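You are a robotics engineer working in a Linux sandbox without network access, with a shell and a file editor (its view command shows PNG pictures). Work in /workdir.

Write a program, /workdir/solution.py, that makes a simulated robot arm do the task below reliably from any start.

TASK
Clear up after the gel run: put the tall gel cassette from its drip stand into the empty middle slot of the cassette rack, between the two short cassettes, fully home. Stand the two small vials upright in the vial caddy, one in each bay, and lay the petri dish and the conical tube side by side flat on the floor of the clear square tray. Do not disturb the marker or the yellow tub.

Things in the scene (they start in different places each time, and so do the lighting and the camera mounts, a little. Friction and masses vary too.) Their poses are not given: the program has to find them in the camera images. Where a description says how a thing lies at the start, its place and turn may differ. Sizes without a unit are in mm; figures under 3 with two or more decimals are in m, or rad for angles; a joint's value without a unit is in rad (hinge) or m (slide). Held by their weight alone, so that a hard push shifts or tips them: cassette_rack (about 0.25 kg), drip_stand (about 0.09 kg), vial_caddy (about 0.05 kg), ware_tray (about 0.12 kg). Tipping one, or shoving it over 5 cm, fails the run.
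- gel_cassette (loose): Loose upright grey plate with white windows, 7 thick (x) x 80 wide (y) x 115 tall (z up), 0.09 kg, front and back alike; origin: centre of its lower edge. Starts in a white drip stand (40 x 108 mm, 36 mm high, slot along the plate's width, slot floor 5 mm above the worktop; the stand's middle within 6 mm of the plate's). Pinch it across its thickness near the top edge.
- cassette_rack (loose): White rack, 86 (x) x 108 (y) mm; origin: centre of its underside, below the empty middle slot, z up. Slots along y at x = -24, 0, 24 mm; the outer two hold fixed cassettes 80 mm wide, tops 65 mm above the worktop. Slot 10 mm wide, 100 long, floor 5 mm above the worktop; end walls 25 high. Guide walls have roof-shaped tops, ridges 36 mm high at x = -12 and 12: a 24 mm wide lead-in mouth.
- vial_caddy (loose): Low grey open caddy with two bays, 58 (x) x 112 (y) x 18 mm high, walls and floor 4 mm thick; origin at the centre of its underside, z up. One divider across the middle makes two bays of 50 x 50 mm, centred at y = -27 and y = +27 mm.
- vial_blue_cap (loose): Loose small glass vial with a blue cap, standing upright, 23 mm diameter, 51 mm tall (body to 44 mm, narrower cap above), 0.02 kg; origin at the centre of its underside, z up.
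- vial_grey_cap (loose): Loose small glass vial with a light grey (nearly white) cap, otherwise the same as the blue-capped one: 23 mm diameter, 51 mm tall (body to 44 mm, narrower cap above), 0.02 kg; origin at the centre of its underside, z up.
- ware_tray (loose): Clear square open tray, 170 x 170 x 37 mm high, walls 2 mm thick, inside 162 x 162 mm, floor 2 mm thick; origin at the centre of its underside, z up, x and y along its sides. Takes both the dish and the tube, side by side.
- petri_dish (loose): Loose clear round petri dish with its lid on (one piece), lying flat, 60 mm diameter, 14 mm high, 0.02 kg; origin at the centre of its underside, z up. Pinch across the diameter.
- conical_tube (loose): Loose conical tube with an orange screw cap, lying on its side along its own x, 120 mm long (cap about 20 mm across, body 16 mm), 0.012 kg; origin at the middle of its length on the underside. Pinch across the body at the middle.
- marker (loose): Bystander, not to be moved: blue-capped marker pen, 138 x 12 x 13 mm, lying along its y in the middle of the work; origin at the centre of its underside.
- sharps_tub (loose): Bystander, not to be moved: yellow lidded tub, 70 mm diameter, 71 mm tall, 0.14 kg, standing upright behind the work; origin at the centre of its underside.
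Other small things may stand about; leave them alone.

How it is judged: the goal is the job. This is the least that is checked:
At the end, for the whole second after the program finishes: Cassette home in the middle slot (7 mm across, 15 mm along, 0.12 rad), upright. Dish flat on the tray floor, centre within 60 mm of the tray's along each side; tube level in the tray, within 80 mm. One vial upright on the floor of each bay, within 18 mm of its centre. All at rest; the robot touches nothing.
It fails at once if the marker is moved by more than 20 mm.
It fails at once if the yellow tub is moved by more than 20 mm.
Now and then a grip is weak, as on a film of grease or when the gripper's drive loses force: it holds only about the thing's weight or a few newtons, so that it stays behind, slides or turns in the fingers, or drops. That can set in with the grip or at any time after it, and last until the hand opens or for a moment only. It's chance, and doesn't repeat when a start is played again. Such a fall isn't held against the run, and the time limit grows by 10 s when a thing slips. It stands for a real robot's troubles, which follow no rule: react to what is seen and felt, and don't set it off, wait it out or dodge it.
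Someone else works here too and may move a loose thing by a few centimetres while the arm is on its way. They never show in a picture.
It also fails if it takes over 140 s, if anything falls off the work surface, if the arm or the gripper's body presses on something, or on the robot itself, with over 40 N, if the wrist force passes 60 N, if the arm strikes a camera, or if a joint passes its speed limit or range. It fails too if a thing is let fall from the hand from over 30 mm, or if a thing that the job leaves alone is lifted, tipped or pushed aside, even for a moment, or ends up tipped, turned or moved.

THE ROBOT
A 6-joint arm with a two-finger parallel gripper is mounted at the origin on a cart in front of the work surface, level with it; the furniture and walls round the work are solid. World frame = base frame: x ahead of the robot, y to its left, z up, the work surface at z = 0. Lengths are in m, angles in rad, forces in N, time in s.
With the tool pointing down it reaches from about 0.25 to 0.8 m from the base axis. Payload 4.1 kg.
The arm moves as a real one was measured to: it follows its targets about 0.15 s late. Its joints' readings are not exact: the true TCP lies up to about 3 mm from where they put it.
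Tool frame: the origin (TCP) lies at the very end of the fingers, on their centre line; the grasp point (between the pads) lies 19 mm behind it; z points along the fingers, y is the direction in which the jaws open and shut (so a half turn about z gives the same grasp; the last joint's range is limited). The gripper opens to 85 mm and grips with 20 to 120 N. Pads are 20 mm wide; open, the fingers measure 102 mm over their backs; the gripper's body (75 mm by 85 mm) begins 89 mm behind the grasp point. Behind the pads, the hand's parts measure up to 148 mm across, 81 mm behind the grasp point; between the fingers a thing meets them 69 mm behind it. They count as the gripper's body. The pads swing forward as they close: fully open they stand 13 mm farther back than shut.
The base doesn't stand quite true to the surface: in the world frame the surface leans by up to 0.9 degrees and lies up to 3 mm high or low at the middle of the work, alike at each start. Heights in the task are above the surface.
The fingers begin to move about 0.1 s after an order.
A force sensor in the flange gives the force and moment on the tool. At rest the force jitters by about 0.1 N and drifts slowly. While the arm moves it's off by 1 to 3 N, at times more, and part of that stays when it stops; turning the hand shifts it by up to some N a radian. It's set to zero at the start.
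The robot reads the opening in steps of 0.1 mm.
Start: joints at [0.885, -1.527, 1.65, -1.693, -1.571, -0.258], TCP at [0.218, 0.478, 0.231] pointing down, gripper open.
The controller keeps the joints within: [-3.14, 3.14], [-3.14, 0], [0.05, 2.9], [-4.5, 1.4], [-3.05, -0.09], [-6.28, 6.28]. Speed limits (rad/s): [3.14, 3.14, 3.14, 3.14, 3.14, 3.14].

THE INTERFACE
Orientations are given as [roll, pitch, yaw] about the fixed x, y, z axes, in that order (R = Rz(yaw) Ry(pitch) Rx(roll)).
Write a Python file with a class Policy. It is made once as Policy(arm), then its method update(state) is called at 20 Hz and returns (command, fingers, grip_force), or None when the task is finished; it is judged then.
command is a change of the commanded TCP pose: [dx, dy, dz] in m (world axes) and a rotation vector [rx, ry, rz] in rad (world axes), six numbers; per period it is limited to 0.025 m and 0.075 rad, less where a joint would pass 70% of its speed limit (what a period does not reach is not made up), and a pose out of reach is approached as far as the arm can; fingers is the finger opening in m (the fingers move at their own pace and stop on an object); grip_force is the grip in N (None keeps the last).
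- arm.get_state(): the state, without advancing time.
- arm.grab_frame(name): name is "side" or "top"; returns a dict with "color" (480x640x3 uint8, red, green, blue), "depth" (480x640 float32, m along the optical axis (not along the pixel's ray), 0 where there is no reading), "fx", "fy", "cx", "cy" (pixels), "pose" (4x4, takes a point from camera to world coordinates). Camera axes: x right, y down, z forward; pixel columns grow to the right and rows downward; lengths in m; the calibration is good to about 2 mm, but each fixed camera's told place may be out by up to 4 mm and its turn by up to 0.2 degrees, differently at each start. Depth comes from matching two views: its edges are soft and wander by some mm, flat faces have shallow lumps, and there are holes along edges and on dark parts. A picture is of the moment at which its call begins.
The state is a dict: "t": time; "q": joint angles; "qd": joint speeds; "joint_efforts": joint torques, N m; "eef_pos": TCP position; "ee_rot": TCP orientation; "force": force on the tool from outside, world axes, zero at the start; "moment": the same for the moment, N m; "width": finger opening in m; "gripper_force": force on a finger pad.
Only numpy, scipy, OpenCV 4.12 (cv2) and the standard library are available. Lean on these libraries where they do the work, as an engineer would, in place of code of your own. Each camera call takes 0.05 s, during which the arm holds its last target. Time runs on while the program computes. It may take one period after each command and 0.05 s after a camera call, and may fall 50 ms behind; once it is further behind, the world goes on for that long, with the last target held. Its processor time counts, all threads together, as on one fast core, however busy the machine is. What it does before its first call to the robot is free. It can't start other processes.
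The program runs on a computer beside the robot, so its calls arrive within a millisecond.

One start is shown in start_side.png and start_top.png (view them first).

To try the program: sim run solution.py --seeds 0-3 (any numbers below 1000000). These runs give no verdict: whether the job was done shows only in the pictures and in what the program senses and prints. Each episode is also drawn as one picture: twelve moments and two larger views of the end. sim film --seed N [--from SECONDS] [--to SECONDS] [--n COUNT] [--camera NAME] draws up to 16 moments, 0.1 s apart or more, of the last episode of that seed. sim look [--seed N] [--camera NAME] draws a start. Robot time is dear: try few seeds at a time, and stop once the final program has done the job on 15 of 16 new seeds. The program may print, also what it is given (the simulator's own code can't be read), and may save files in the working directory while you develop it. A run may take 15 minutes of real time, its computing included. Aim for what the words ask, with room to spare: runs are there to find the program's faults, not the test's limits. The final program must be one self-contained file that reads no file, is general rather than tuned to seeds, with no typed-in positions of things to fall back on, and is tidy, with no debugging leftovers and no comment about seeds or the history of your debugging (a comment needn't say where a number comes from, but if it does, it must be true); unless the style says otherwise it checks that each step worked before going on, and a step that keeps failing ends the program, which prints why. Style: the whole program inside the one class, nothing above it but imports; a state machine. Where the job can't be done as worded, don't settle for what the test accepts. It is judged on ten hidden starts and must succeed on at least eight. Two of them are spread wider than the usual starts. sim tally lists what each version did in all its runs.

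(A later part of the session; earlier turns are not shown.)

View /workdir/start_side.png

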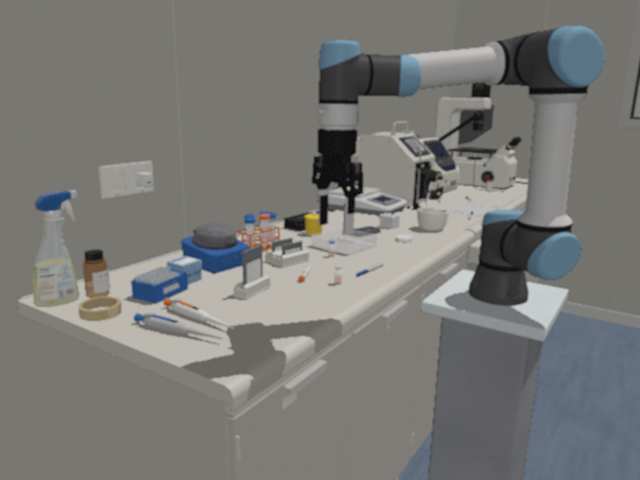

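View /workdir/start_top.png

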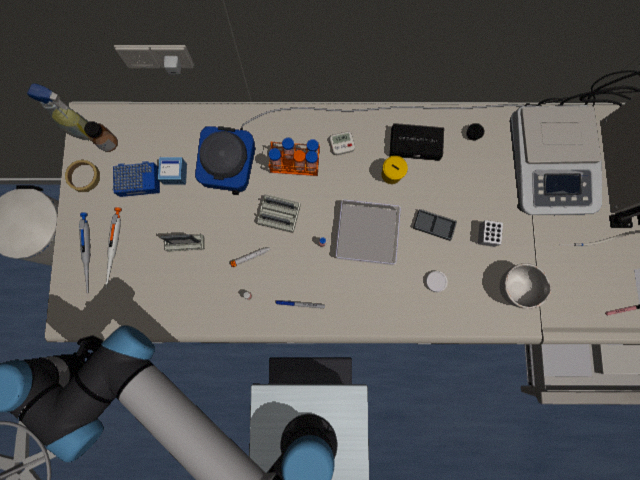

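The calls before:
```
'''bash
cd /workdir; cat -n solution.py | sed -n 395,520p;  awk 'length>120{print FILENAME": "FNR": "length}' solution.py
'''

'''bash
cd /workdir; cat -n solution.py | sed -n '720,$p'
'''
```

```text
   395	        return (yield from self.travel(np.r_[self.target[:4], 0.], max(height, self.target[2])))
   396	
   397	    def creep(self, z, limit=2.5):
   398	        """Go down slowly towards z; on contact spring back and report it."""
   399	        force, moment = np.mean(self.forces[-2:], 0), np.array(self.now["moment"])
   400	        self.idle = force
   401	        arm = self.attitude(self.target).apply((0, 0, self.FLANGE))
   402	        if self.holding:
   403	            arm += self.attitude(self.target).apply(self.job.foot)
   404	        for _ in range(int((self.target[2] - z) / (self.CREEP * self.DT)) + 5):
   405	            felt = self.now["force"] - force
   406	            if felt[2] > limit or np.linalg.norm(felt) > 2 * limit:
   407	                contact = SimpleNamespace(z=self.now["eef_pos"][2], force=felt)
   408	                peak = self.now
   409	                yield self.step_to(self.at(self.target, contact.z + .004))
   410	                peak = max(peak, self.now, key=lambda state: state["force"][2])
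   411	                turning = peak["moment"] - moment - np.cross(arm, peak["force"] - force)
   412	                contact.lever = np.array([-turning[1], turning[0]]) / max(peak["force"][2] - force[2], limit)
   413	                contact.twist = turning[2]
   414	                yield self.step_to(self.at(self.target, contact.z + .002))
   415	                yield from self.wait(.1)
   416	                return contact
   417	            yield self.step_to(self.at(self.target, max(z, self.target[2] - self.CREEP * self.DT)))
   418	        return None
   419	
   420	    def fingers(self, opening):
   421	        """Open or close, and wait until the fingers have stopped."""
   422	        self.opening, widths = opening, []
   423	        while len(widths) < 30 and (len(widths) < 5 or np.ptp(widths[-3:]) > .0003):
   424	            widths.append(self.now["width"])
   425	            yield np.zeros(6)
   426	
   427	    # ------------------------------------------------------------------ keeping out of the camera's way
   428	
   429	    def arm_shadow(self, xy, z):
   430	        """Discs on the worktop that the arm hides from the top camera, hand down at (xy, z)."""
   431	        radius = np.sqrt(xy @ xy - .133 ** 2)
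   432	        frame = self.turn(np.arctan2(xy[1], xy[0]) - np.arctan2(.133, radius))
   433	        out, up = radius - .1, z + .308 - .163
   434	        span = np.hypot(out, up)
   435	        lift = np.arctan2(up, out) + np.arccos(np.clip((.425 ** 2 + span ** 2 - .392 ** 2) / (.85 * span), -1, 1))
   436	        elbow = .425 * np.cos(lift), .163 + .425 * np.sin(lift)
   437	        links = [((0, .138, .163, .07), (elbow[0], .138, elbow[1], .07)),
   438	                 ((elbow[0], 0, elbow[1], .06), (out, 0, z + .308, .05)),
   439	                 ((out, 0, z + .308, .05), (out, .16, z + .308, .05)),
   440	                 ((out - .02, .133, z + .33, .05), (radius, .133, z + .34, .05)),
   441	                 ((radius, .133, z + .34, .05), (radius, .133, z + .1, .07)),
   442	                 ((radius, .133, z + .1, .07), (radius, .133, z, .05))]
   443	        balls = np.vstack([np.linspace(a, b, 6) for a, b in links])
   444	        camera = self.view.pose[:3, 3]
   445	        scale = camera[2] / (camera[2] - balls[:, 2])
   446	        return camera[:2] + (balls[:, :2] @ frame.T - camera[:2]) * scale[:, None], balls[:, 3] * scale
   447	
   448	    def viewpoint(self, points, spots, height, onward):
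   449	        """The spot, least out of the way, from which the arm hides none of the points."""
   450	        def cost(xy):
   451	            centres, radii = self.arm_shadow(xy, height)
   452	            gap = (np.linalg.norm(points[:, None] - centres, axis=2) - radii).min()
   453	            way = np.linalg.norm(xy - self.target[:2]) + np.linalg.norm(xy - onward)
   454	            return way + 30 * max(.04 - gap, 0)
   455	        return min((xy for xy in spots if .33 < np.linalg.norm(xy) < .7), key=cost)
   456	
   457	    def outline(self, thing):
   458	        """Where a thing appears on the worktop as seen from the top camera."""
   459	        points, camera = self.placed(thing), self.view.pose[:3, 3]
   460	        flat = camera[:2] + (points[:, :2] - camera[:2]) * camera[2] / (camera[2] - points[:, 2:])
   461	        hull = cv2.convexHull(np.float32(flat))[:, 0]
   462	        return np.vstack([hull, (hull + np.roll(hull, 1, 0)) / 2])
   463	
   464	    def look_at(self, name, onward=None):
   465	        """Look from where the arm does not hide the thing, and update it and all else that is in view."""
   466	        thing = self.things[name]
   467	        nearest = .36 if self.holding else .24               # a held thing stays over the bench
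   468	        spots = [np.array([x, y]) for x in np.arange(nearest, .62, .06) for y in np.arange(-.48, .5, .06)]
   469	        height = self.CRUISE + (self.job.hang if self.holding else 0)
   470	        xy = self.viewpoint(self.outline(thing), spots, height, thing.xy if onward is None else onward)
   471	        yield from self.travel(np.r_[xy, 0, self.target[3], 0], height + self.surface(xy))
   472	        yield from self.wait(.15)
   473	        self.look()
   474	        for other in [*self.HOME, "rack", "tray", "caddy"]:
   475	            if other in self.things and (name in (other, self.HOME.get(other)) or self.in_view(self.things[other])):
   476	                if not self.locate(other) and other == name:
   477	                    self.locate(name, anywhere=True)
   478	        return self.things[name] is not thing
   479	
   480	    def in_view(self, thing):
   481	        columns, rows = np.int32(self.project(self.placed(thing, "solid"))).T
   482	        return not self.view.hidden[rows.clip(0, 479), columns.clip(0, 639)].any()
   483	
   484	    def park(self):
   485	        """Go beside the bench, where the arm hides nothing; on a repeated survey, to the other side."""
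   486	        side = np.sign(self.target[1]) * (-1 if self.tries["survey"] == 2 else 1)
   487	        xy = np.array([.22, .42]) if side > 0 else np.array([.24, -.3])
   488	        height = self.CRUISE + .02
   489	        if self.target[1] * side < 0:
   490	            yield from self.travel(np.r_[max(self.target[0], .36), 0, 0, self.target[3], 0], height)
   491	        yield from self.travel(np.r_[xy, 0, self.target[3], 0], height)
   492	
   493	    # ------------------------------------------------------------------ planning
   494	
   495	    def in_place(self, name):
   496	        thing, home = self.things.get(name), self.things.get(self.HOME[name])
   497	        if thing is None or home is None:
   498	            return False
   499	        x, y = abs((thing.xy - home.xy) @ self.turn(home.yaw))
   500	        if name == "cassette":
   501	            return thing.model == "racked cassette" and x < .006 and y < .014
   502	        if thing.model != name:
   503	            return False
   504	        if name == "dish":
   505	            return max(x, y) < .054
   506	        if name == "tube":
   507	            return abs((self.placed(thing)[:, :2] - home.xy) @ self.turn(home.yaw)).max() < .087
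   508	        return x < .016 and abs(y - .027) < .016
   509	
   510	    def over_caddy(self, thing):
   511	        caddy = self.things.get("caddy")
   512	        return caddy is not None and (abs((thing.xy - caddy.xy) @ self.turn(caddy.yaw)) < (.032, .059)).all()
   513	
   514	    def hand_points(self, opening):
   515	        """Points on the outside of the hand and wrist, in the tool frame."""
   516	        half, back = opening / 2, self.setback(opening)
   517	        rows = [(.011, half + out, back + up) for out in (0, .009) for up in (0, .012, .025)]
   518	        rows += [(.014, half + .013, back + .04), (.018, half + .02, back + .055), (.02, max(half + .027, .05), .08),
   519	                 (.02, max(half + .032, .064), .1), (.02, half, .07), (.02, 0, .088), (.038, .02, .108)]
   520	        rows += [(w, y, z) for z in (.108, .13, .155, .18, .21) for w, y in ((.043, 0), (.03, .042))]
solution.py: 376: 122
solution.py: 668: 122
solution.py: 736: 121
solution.py: 893: 122
solution.py: 900: 122
```

```text
   720	            for outline, z0, z1, grey, _, red in boxes:
   721	                length, width = np.ptp(outline, axis=0)
   722	                cuts = np.linspace(*outline[:2, 0], int(length * abs(sin) / 3) + 2)
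   723	                steps += [box((b - a) * cos, width, z0 + up, z1 + up, grey, red, x=(a + b) / 2 * cos)
   724	                          for a, b in zip(cuts, cuts[1:]) for up in [(a + b) / 2 * sin - lowest]]
   725	            return steps
   726	
   727	        plate = [box(7, 80, 5, 120, -.8, side=-1.)]
   728	        tube = rod(16, -48, 47, .3, axis=9) + rod(9, -60, -48, .3, axis=8) + rod(20, 47, 60, -.2, 1.)
   729	        stand = [box(15, 108, 0, 32, 0, x=x) for x in (-12.5, 12.5)]
   730	        rack = ([box(86, 108, 0, 5, 0)] + [box(14, 108, 0, 32, .2, x=x, side=-.1) for x in (-36, -12, 12, 36)]
   731	                + [box(86, 4, 0, 25, .2, y=y, side=-.1) for y in (-52, 52)]
   732	                + [box(7, 80, 5, 65, -.8, x=x, side=-1.) for x in (-24, 24)])
   733	        glass = [disc(23, 0, 22, -.4, .5), disc(23, 22, 44, -.3, .3)]
   734	        parts = {                                            # name: (turn after which it looks the same, prisms)
   735	            "tray": (90, [box(170, 170, 0, 2, -.25)] + walls(170, 170, 37, .1, -.25)),
   736	            "caddy": (180, [box(58, 112, 0, 4, -.6), box(58, 4, 0, 18, -.6, side=-1.1)] + walls(58, 112, 18, -.6, -1.1)),
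   737	            "rack": (180, rack),
   738	            "stand": (180, stand),
   739	            "cassette": (180, stand + plate),
   740	            "racked cassette": (180, rack + plate),
   741	            "perched cassette": (180, [box(7, 80, 25, 140, -.8, side=-1.)]),
   742	            "dish": (0, [disc(60, 0, 14, .3, side=-.2)]),
   743	            "tube": (360, tube),
   744	            "marker": (360, rod(12, -69, 21, .2) + rod(13, 21, 69, -1., -.6)),
   745	            "blue vial": (0, glass + [disc(18, 44, 51, -.4, -1.)]),
   746	            "grey vial": (0, glass + [disc(18, 44, 51, .3)]),
   747	        }
   748	        models = {name: self.build_model(prisms, np.radians(period)) for name, (period, prisms) in parts.items()}
   749	        models["cassette"].underside, models["perched cassette"].underside = .005, .025
   750	        barrel = rod(23, -25.5, -2, -.2, .5) + rod(23, -2, 18.5, 0)
   751	        fallen = {                                           # name: (thickness, pitches, boxes; the top end is +x)
   752	            "dish": (14, (17, 33), [box(6, 2 * np.sqrt(900 - x * x), 0, 14, .3, x=x) for x in range(-27, 28, 6)]),
   753	            "tube": (18, (-18, 18), tube),
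   754	            "blue vial": (23, (0, -20, 20, 42), barrel + rod(18, 18.5, 25.5, -.5, -1., axis=11.5)),
   755	            "grey vial": (23, (0, -20, 20, 42), barrel + rod(18, 18.5, 25.5, .2, axis=11.5)),
   756	            "cassette": (7, (0, 18, 35), [box(115, 80, 0, 7, -.55), box(61, 62, 7, 7.2, .05, x=-8)]),
   757	        }
   758	        for name, (thickness, pitches, boxes) in fallen.items():
   759	            for pitch in pitches:
   760	                m = models[f"{name} at {pitch}"] = self.build_model(pitched(boxes, pitch), 2 * np.pi)
   761	                m.pitch = np.radians(pitch)
   762	                m.underside = m.corners[:, 0].max() * abs(np.tan(m.pitch))
   763	                m.middle = m.underside + thickness / 2000
   764	        return models
   765	
   766	    def build_model(self, prisms, period):
   767	        """Cut the prisms into level slices: painted from the lowest up, they give the view from above."""
   768	        slices = sorted(((z / 1000, top if z == z1 else side, red, outline / 1000)
   769	                         for outline, z0, z1, top, side, red in prisms
   770	                         for z in np.linspace(z0, z1, int((z1 - z0) / 4) + 2)), key=lambda s: s[0])
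   771	        m = SimpleNamespace(period=period, templates=[], pitch=None, underside=0., middle=0.)
   772	        m.paint = np.float32([(0, 0, 0)] + [s[:3] for s in slices])
   773	        m.corners = np.vstack([np.c_[s[3], np.full(len(s[3]), s[0])] for s in slices])
   774	        m.ends = np.cumsum([len(s[3]) for s in slices])
   775	        m.radius, m.height = np.linalg.norm(m.corners[:, :2], axis=1).max(), m.corners[:, 2].max()
   776	        rims = np.vstack([np.r_[np.linspace(a, b, int(np.linalg.norm(b - a) / .004) + 2).T,
   777	                                np.full((1, int(np.linalg.norm(b - a) / .004) + 2), z)].T
   778	                          for z, _, _, outline in slices if z > .005 for a, b in zip(outline, np.roll(outline, 1, 0))])
   779	        m.solid = rims[np.unique(np.round(rims / .003), axis=0, return_index=True)[1]]
   780	        m.yaws = np.linspace(0, period, int(period * m.radius / .011) + 1, endpoint=False)
   781	        half = int((m.radius + .012) / self.CELL) + 1
   782	        for yaw in m.yaws:
   783	            cells = m.corners[:, :2] @ self.turn(yaw).T / self.CELL + half
   784	            image = self.paint(m, cells[:, ::-1] * 4 + 1.5, (8 * half + 4,) * 2)
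   785	            image[..., 0] = np.minimum(image[..., 0], self.SEARCH_CAP)
   786	            image = cv2.resize(image, None, fx=.25, fy=.25, interpolation=cv2.INTER_AREA)
   787	            mask = cv2.dilate(np.float32(image[..., 0] > .003), np.ones((5, 5)))
   788	            image = cv2.GaussianBlur(image, (0, 0), 1.) * mask[..., None]
   789	            m.templates.append((image[..., 0].copy(), mask, image[..., 2].copy()))
   790	        return m
   791	
   792	    @staticmethod
   793	    def paint(model, pixels, shape):
   794	        """Height, brightness and redness of a model whose corners fall on the given pixels."""
   795	        index = np.zeros(shape, np.int32)
   796	        corners = np.round(pixels * 16).astype(np.int32)
   797	        for i, (start, end) in enumerate(zip(np.r_[0, model.ends], model.ends)):
   798	            cv2.fillConvexPoly(index, corners[start:end], i + 1, cv2.LINE_8, 4)
   799	        return model.paint[index]
   800	
   801	    def placed(self, thing, which="corners", turned=0.):
   802	        points = getattr(self.models[thing.model], which)
   803	        return np.c_[points[:, :2] @ self.turn(thing.yaw + turned).T + thing.xy, points[:, 2]]
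   804	
   805	    # ------------------------------------------------------------------ seeing
   806	
   807	    def snapshot(self, camera, count):
   808	        """The mean of a few frames, with a point for each pixel (heights above the worktop)."""
   809	        frames = [self.arm.grab_frame(camera) for _ in range(count)]
   810	        f = frames[0]
   811	        hits = sum(np.float32(g["depth"] > 0) for g in frames)
   812	        view = SimpleNamespace(pose=f["pose"], focal=np.array([f["fx"], f["fy"]]), centre=np.array([f["cx"], f["cy"]]),
   813	                               depth=sum(g["depth"] for g in frames) / np.maximum(hits, 1), valid=hits >= count / 2,
   814	                               color=sum(np.float32(g["color"]) for g in frames) / count)
   815	        v, u = np.indices(hits.shape, np.float32)
   816	        rays = cv2.merge([(u - float(f["cx"])) / float(f["fx"]) * view.depth,
   817	                          (v - float(f["cy"])) / float(f["fy"]) * view.depth, view.depth])
   818	        view.points = cv2.transform(rays, view.pose[:3])
   819	        if self.plane is None:
   820	            self.fit_worktop(view.points[view.valid])
   821	        view.points[..., 2] -= self.surface(view.points)
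   822	        return view
   823	
   824	    def fit_worktop(self, points):
   825	        p = points[(points[:, 0] > .25) & (points[:, 0] < .8) & (abs(points[:, 1]) < .6)][::3]
   826	        design = np.c_[p[:, :2], np.ones(len(p))]
   827	        self.plane = np.zeros(3)
   828	        for band in (.02, .01, .005, .004, .004):
   829	            near = abs(design @ self.plane - p[:, 2]) < band
   830	            self.plane = np.linalg.lstsq(design[near], p[near, 2], rcond=None)[0]
   831	
   832	    def surface(self, xy):
   833	        return xy[..., 0] * self.plane[0] + xy[..., 1] * self.plane[1] + self.plane[2]
   834	
   835	    def project(self, points, view=None):
   836	        view, world = view or self.view, np.array(points, float)
   837	        world[..., 2] += self.surface(world)
   838	        camera = (world - view.pose[:3, 3]) @ view.pose[:3, :3]
   839	        return camera[..., :2] / camera[..., 2:] * view.focal + view.centre
   840	
   841	    def look(self):
   842	        """Take pictures, and make maps of height and redness from the top one."""
   843	        view = self.view = self.snapshot("top", 3)
   844	        self.side = self.snapshot("side", 1)
   845	        height = view.points[..., 2]
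   846	        view.hidden = cv2.dilate(np.uint8(view.valid & (height > self.ARM_ABOVE)), np.ones((13, 13))) > 0
   847	        view.known = view.valid & ~view.hidden
   848	        view.height = np.where(view.known, np.maximum(height, -.005), 0).astype(np.float32)
   849	        cells = np.round((view.points[..., :2] - self.CORNER) / self.CELL).astype(int)
   850	        use = view.known & (height > -.01) & (cells >= 0).all(2) & (cells < self.GRID).all(2)
   851	        flat = np.ravel_multi_index(cells[use].T, self.GRID)
   852	        count = np.bincount(flat, minlength=np.prod(self.GRID)).reshape(self.GRID)
   853	        gap, nearest = ndimage.distance_transform_edt(count == 0, return_indices=True)
   854	        red = np.log((view.color[use, 0] + 10) / (view.color[use, 1] + 10))
   855	        view.map, view.red = (
   856	            np.float32((np.bincount(flat, values, count.size).reshape(self.GRID) / np.maximum(count, 1))[tuple(nearest)]
   857	                       * (gap < 2)) for values in (height[use], red - np.median(red)))
   858	
   859	    def without(self, things, margin):
   860	        """The height map with these things wiped off."""
   861	        heights = self.view.map.copy()
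   862	        for thing in things:
   863	            cells = (self.placed(thing)[:, :2] - self.CORNER) / self.CELL
   864	            hull = cv2.convexHull(np.int32(np.round(cells[:, ::-1])))
   865	            cv2.polylines(heights, [hull], True, 0, margin)
   866	            if thing.model != "tray":
   867	                cv2.fillConvexPoly(heights, hull, 0)
   868	        return heights
   869	
   870	    def map_clutter(self, first):
   871	        """Columns of points for whatever stands about besides the known things."""
   872	        heights = self.without(self.things.values(), 7)
   873	        heights *= cv2.blur(heights, (3, 3)) > .008
   874	        if first:
   875	            self.bystanders = heights > 0
   876	        self.clutter = np.vstack([
   877	            np.c_[np.argwhere(heights > z) * self.CELL + self.CORNER, np.minimum(heights[heights > z], z + .01)]
   878	            for z in np.arange(0, self.ARM_ABOVE, .01)])
   879	
   880	    def candidates(self, model, heights, near, within):
   881	        """Coarse search: the places where a model best explains the height map."""
   882	        m = self.models[model]
   883	        half = len(m.templates[0][0]) // 2
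   884	        lo = np.maximum(np.int32((np.subtract(near, within) - self.CORNER) / self.CELL), 0)
   885	        hi = np.int32((np.add(near, within) - self.CORNER) / self.CELL) + 2 * half + 2
   886	        tall, red = (np.pad(image, half)[lo[0]:hi[0], lo[1]:hi[1]] for image in (heights, self.view.red))
   887	        heights = np.minimum(tall, self.SEARCH_CAP)
   888	        scores = []
   889	        for shape, mask, tint in m.templates:
   890	            score = (2 * cv2.matchTemplate(heights, shape, cv2.TM_CCORR)
   891	                     - cv2.matchTemplate(heights ** 2, mask, cv2.TM_CCORR)) / (shape ** 2).sum()
   892	            if tint.any():
   893	                score += np.clip(cv2.matchTemplate(red, tint, cv2.TM_CCORR) / (tint ** 2).sum(), -.4, .4) * bool(m.period)
   894	            scores.append(score)
   895	        best, which = np.max(scores, 0), np.argmax(scores, 0)
   896	        if m.height > .1:                                    # a tall plate hides part of its own template
   897	            best += 6 * np.clip(cv2.dilate(tall, np.ones((5, 5)))[half:-half, half:-half] - self.SEARCH_CAP, 0, .04)
   898	        peaks = sorted(map(tuple, np.argwhere((best == ndimage.maximum_filter(best, 13)) & (best > .1))),
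   899	                       key=lambda p: -best[p])
   900	        spots = [SimpleNamespace(model=model, xy=self.CORNER + (lo + p) * self.CELL, yaw=m.yaws[which[p]]) for p in peaks]
   901	        return [spot for spot in spots if np.linalg.norm(spot.xy) < .82]
   902	
   903	    @staticmethod
   904	    def edges(image):
   905	        """Edge strength and direction (as a doubled angle, so that light-dark equals dark-light)."""
   906	        gx, gy = (cv2.Sobel(image, cv2.CV_32F, *d, scale=1 / 8) for d in ((1, 0), (0, 1)))
   907	        mean = np.full((1, image.shape[2]), 1 / image.shape[2])
   908	        xx, yy, xy = (cv2.transform(a * b, mean) for a, b in ((gx, gx), (gy, gy), (gx, gy)))
   909	        norm = xx + yy + .025 ** 2
   910	        return (xx - yy) / norm, 2 * xy / norm
   911	
   912	    def refine(self, guess, contents=(), beside=()):
   913	        """Fine fit: draw the model as the top camera would see it; match height, colour and edges.
   914	
   915	        Its contents are left out of the match; they and the things beside it do not count against the fit.
   916	        """
   917	        m, view, zoom, slack = self.models[guess.model], self.view, self.ZOOM, 5 * self.ZOOM
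   918	        turns = np.radians(np.arange(-9, 10, 3)) if m.period else np.zeros(1)
   919	        pixels = [self.project(self.placed(guess, turned=turned)) for turned in turns]
   920	        lo = np.floor(np.min(pixels, (0, 1))) - 4
   921	        size = np.int32(np.ceil(np.max(pixels, (0, 1))) + 5 - lo) * zoom
   922	        warp = np.c_[np.eye(2) / zoom, lo - slack / zoom]
   923	
   924	        def crop(image):
   925	            return cv2.warpAffine(np.float32(image), warp, tuple(size + 2 * slack), borderMode=cv2.BORDER_REPLICATE,
   926	                                  flags=cv2.INTER_LINEAR | cv2.WARP_INVERSE_MAP)
   927	
   928	        color = np.log(crop(view.color) + 10)
   929	        shown, known, height = crop(~view.hidden), crop(view.known), crop(view.height)
   930	
   931	        def clear_of(things):
   932	            covered = np.zeros(shown.shape, np.uint8)
   933	            for other in things:
   934	                if np.linalg.norm(other.xy - guess.xy) < m.radius + self.models[other.model].radius + .03:
   935	                    where = (self.project(self.placed(other)) - lo) * zoom + slack
   936	                    covered |= self.paint(self.models[other.model], where, shown.shape)[..., 0] > .005
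   937	            return cv2.dilate(covered, np.ones((4 * zoom + 1,) * 2)) == 0
   938	
   939	        shown *= clear_of(contents)
   940	        height = np.where(known > .3, height / np.maximum(known, .3),
   941	                          cv2.blur(height, (9, 9)) / np.maximum(cv2.blur(known, (9, 9)), .01))
   942	        grey, red = color.mean(2), color[..., 0] - color[..., 1]
   943	        seen = [height, np.clip(grey - np.median(grey), -1, .3), red - np.median(red), *self.edges(color)]
   944	        seen = [image * shown for image in seen]
   945	        terms, drawn = [], []
   946	        for p in pixels:
   947	            image = self.paint(m, (p - lo) * zoom, tuple(size[::-1]))
   948	            mask = cv2.dilate(np.float32(image[..., 0] > .003), np.ones((6 * zoom + 1,) * 2))
   949	            tone = cv2.GaussianBlur(image[..., 1:], (0, 0), .6 * zoom)
   950	            want = [cv2.GaussianBlur(image[..., 0], (0, 0), 1.3 * zoom), tone[..., 0], tone[..., 1]]
   951	            want = [(w - (w * mask).sum() / mask.sum()) * mask for w in want] + list(self.edges(tone))
   952	            match = [cv2.matchTemplate(s, w, cv2.TM_CCORR) for s, w in zip(seen, want)]
   953	            energy = [(w ** 2).sum() + 1e-6 for w in want]
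   954	            terms.append([match[0] / energy[0], match[1] / energy[1], match[2] / max(energy[2], 5),
   955	                          (match[3] + match[4]) / (energy[3] + energy[4])])
   956	            drawn.append((want, mask > 0))
   957	        scores = np.tensordot([1, .5, .5, 1], terms, (0, 1))
   958	        peak = np.unravel_index(scores.argmax(), scores.shape)
   959	        exact = np.array(peak, float)
   960	        for axis in range(3):
   961	            line = scores[peak[:axis] + (slice(None),) + peak[axis + 1:]]
   962	            if 0 < peak[axis] < len(line) - 1:
   963	                a, b, c = line[peak[axis] - 1:peak[axis] + 2]
   964	                exact[axis] += (a - c) / (2 * (a - 2 * b + c) - 1e-9)
   965	        middle = np.r_[guess.xy, m.height / 2]
   966	        jacobian = (self.project(middle + .01 * np.eye(3)[:2]) - self.project(middle)).T / .01
   967	        found = SimpleNamespace(model=guess.model, yaw=guess.yaw + np.interp(exact[0], np.arange(len(turns)), turns),
   968	                                xy=guess.xy + np.linalg.solve(jacobian, (exact[:0:-1] - slack) / zoom))
   969	        want, mask = drawn[peak[0]]
   970	        window = np.s_[peak[1]:peak[1] + size[1], peak[2]:peak[2] + size[0]]
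   971	        power = [w ** 2 for w in want[:3]] + [want[3] ** 2 + want[4] ** 2]
   972	        in_sight = [max((p * shown[window]).sum() / (p.sum() + 1e-9), .5) for p in power]
   973	        found.terms = np.array(terms)[peak[0], :, peak[1], peak[2]] / in_sight
   974	        mask, want = mask & ((shown * clear_of(beside))[window] > .9), want[0]
   975	        found.fit = 1 - np.var((height[window] - want)[mask]) / np.var(want[mask]) if mask.sum() > 30 else -1.
   976	        _, dark, tinted, edged = np.minimum(found.terms, 1)
   977	        if guess.model in self.DARK_AND_LOW:
   978	            found.quality = .3 * max(found.fit, 0) + edged + .5 * dark
   979	        else:
   980	            found.quality = found.fit + edged + .5 * tinted
   981	        return found
   982	
   983	    def fit(self, name, guess):
   984	        """Refine a guess at a thing, allowing for what is known to be in it or beside it."""
   985	        others = {other: thing for other, thing in self.things.items()
   986	                  if other != name and thing.model != guess.model and (other, guess.model) not in self.PART_OF}
   987	        contents = [thing for other, thing in others.items() if self.HOME.get(other) == name]
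   988	        found = self.refine(guess, contents, others.values())
   989	        if np.linalg.norm(found.xy - guess.xy) > .011 or abs(found.yaw - guess.yaw) > .15:
   990	            found = self.refine(found, contents, others.values())     # it had come to the end of its range
   991	        return found
   992	
   993	    def search(self, name, model, near=(.5, 0), within=(.32, .62)):
   994	        """The best believable fit of a model among the coarse search's candidates, or None."""
   995	        under = () if model == name and "vial" not in name else (self.HOME.get(name),)
   996	        heights = self.without([thing for other, thing in self.things.items()
   997	                                if other not in (name, "stand", *under) and thing.model != model], 3)
   998	        fits = []
   999	        for guess in self.candidates(model, heights * ~self.bystanders, near, within)[:8]:
  1000	            turns = (0, np.pi) if model == "cassette at 0" else (0,)     # only its window tells its ends apart
  1001	            fits += [self.fit(name, SimpleNamespace(model=model, xy=guess.xy, yaw=guess.yaw + turn)) for turn in turns]
  1002	            if max(fit.quality for fit in fits) > 1.35 and (len(fits) > 1 or "vial" not in name):
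  1003	                break
  1004	        return max((fit for fit in fits if self.believable(name, fit)), key=lambda fit: fit.quality, default=None)
  1005	
  1006	    def plate_top(self, xy):
  1007	        """Points near xy that are higher than the rack's own cassettes."""
  1008	        points = self.view.points[self.view.known & (self.view.height > .066)]
  1009	        return points[np.linalg.norm(points[:, :2] - xy, axis=1) < .06]
  1010	
  1011	    def believable(self, name, found):
  1012	        """Whether a fit is good enough to act on, and is not a look-alike that was there from the start."""
  1013	        cells = np.int32((self.placed(found, "solid")[:, :2] - self.CORNER) / self.CELL + .5)
  1014	        if found.quality < .9 or self.bystanders[tuple(cells.clip(0, np.subtract(self.GRID, 1)).T)].mean() > .3:
  1015	            return False
  1016	        if name == "cassette" and self.models[found.model].pitch is None:
  1017	            top = self.plate_top(found.xy)
  1018	            return len(top) > 15 and found.fit > .6 and np.percentile(top[:, 2], 90) < .124
  1019	        if found.model == name and name in self.HOME and not (found.fit > .4 and .5 < found.terms[0] < 1.45):
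  1020	            return False
  1021	        return "vial" not in name or found.terms[2] > .15
  1022	
  1023	    def keep(self, name, found):
  1024	        found.marks = [self.marks(view, found) for view in (self.side, self.view)]
  1025	        self.things[name] = found
  1026	        if found.model == "cassette":
  1027	            self.things.pop("stand", None)
  1028	
  1029	    def locate(self, name, anywhere=False):
  1030	        """Update where a thing is from the last look; False if it is not seen."""
  1031	        last = self.things.get(name)
  1032	        if last is None:
  1033	            found = self.search(name, name)
  1034	        elif last.model == "perched cassette":
  1035	            return self.locate_in_rack()
  1036	        else:
  1037	            model = last.model
  1038	            if name == "rack":
  1039	                model = "racked cassette" if len(self.plate_top(last.xy)) > 15 else "rack"
  1040	            found = self.fit(name, SimpleNamespace(model=model, xy=last.xy, yaw=last.yaw))
  1041	            if not self.believable(name, found):
  1042	                found = None
  1043	            if found is None or found.quality < 1.1 or np.linalg.norm(found.xy - last.xy) > .005:
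  1044	                sought = self.search(name, model) if anywhere else self.search(name, model, last.xy, .08)
  1045	                found = sought or found
  1046	        if found:
  1047	            self.keep(name, found)
  1048	        return bool(found)
  1049	
  1050	    def locate_in_rack(self):
  1051	        """Find the cassette standing in the rack, whether home or not."""
  1052	        rack = self.things.get("rack")
  1053	        top = self.plate_top(rack.xy) if rack else ()
  1054	        if len(top) <= 15:
  1055	            return False
  1056	        found = self.refine(SimpleNamespace(model="racked cassette", xy=rack.xy, yaw=rack.yaw))
  1057	        if not self.believable("cassette", found):
  1058	            found = SimpleNamespace(model="perched cassette", xy=top[:, :2].mean(0), yaw=rack.yaw)
  1059	        self.keep("cassette", found)
  1060	        return True
  1061	
  1062	    def locate_fallen(self, name):
  1063	        """Find a thing that has been dropped and lies on its side, or leans on something."""
  1064	        if name == "cassette" and self.locate_in_rack():
  1065	            return True
  1066	        fits = [fit for model in self.models if model.startswith(f"{name} at") and (fit := self.search(name, model))]
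  1067	        if fits:
  1068	            self.keep(name, max(fits, key=lambda fit: fit.quality + (self.models[fit.model].pitch == 0)
  1069	                                * (-.3 if self.over_caddy(fit) else .1)))
  1070	        return bool(fits)
  1071	
  1072	    @staticmethod
  1073	    def slopes(color, centre, size):
  1074	        """Colour gradients of a patch, which shadows change less than the colours themselves."""
  1075	        patch = np.log(cv2.getRectSubPix(color, tuple(map(int, size)), tuple(map(float, centre))) + 10)
  1076	        patch = cv2.transform(patch, np.array([[.33, .33, .33], [1, -1, 0], [0, -1, 1]]))
  1077	        return [np.tanh(cv2.Sobel(patch, cv2.CV_32F, *d) / .6) for d in ((1, 0), (0, 1))]
  1078	
  1079	    def marks(self, view, thing):
  1080	        """The patch of a picture that shows a thing, to tell later that it is still there; None if mostly hidden."""
  1081	        corners = self.placed(thing)
  1082	        pixels = self.project(corners, view)
  1083	        lo = np.floor(pixels.min(0)) - 4
  1084	        size = np.int32(pixels.max(0) + 5 - lo)
  1085	        mask = np.zeros(size[::-1], np.float32)
  1086	        cv2.fillConvexPoly(mask, cv2.convexHull(np.int32(np.round(pixels - lo))), 1)
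  1087	        mask = cv2.dilate(mask, np.ones((5, 5)))
  1088	        centre, whole = lo + (size - 1) / 2, mask.sum()
  1089	        depth = cv2.getRectSubPix(np.where(view.valid, view.depth, np.float32(9)), tuple(map(int, size)), tuple(centre))
  1090	        in_front = depth < ((corners - view.pose[:3, 3]) @ view.pose[:3, 2]).min() - .03
  1091	        mask *= cv2.dilate(np.uint8(in_front), np.ones((7, 7))) == 0
  1092	        if mask.sum() < .4 * whole:
  1093	            return None
  1094	        return centre, size, mask, [g * mask[..., None] for g in self.slopes(view.color, centre, size)]
  1095	
  1096	    def has_moved(self, name):
  1097	        """Whether a camera finds the thing's patch clearly better elsewhere; None if neither finds it at all."""
  1098	        span, verdict = 22, None
  1099	        for camera, marks in zip(("side", "top"), self.things[name].marks):
  1100	            if marks is None:
  1101	                continue
  1102	            centre, size, mask, then = marks
  1103	            now = self.slopes(np.float32(self.arm.grab_frame(camera)["color"]), centre, size + 2 * span)
  1104	            common = sum(cv2.matchTemplate(a, b, cv2.TM_CCORR) for a, b in zip(now, then))
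  1105	            energy = cv2.matchTemplate(sum((a ** 2).sum(2) for a in now), mask, cv2.TM_CCORR)
  1106	            match = 2 * common / (energy + sum((b ** 2).sum() for b in then))
  1107	            shift = abs(np.array(np.unravel_index(match.argmax(), match.shape)) - span).max()
  1108	            if shift > 1 and match.max() > max(.6 if name == "dish" else .45, match[span, span] + .12):
  1109	                return True
  1110	            if shift <= 1 and match.max() > .35:
  1111	                verdict = False
  1112	        return verdict
```

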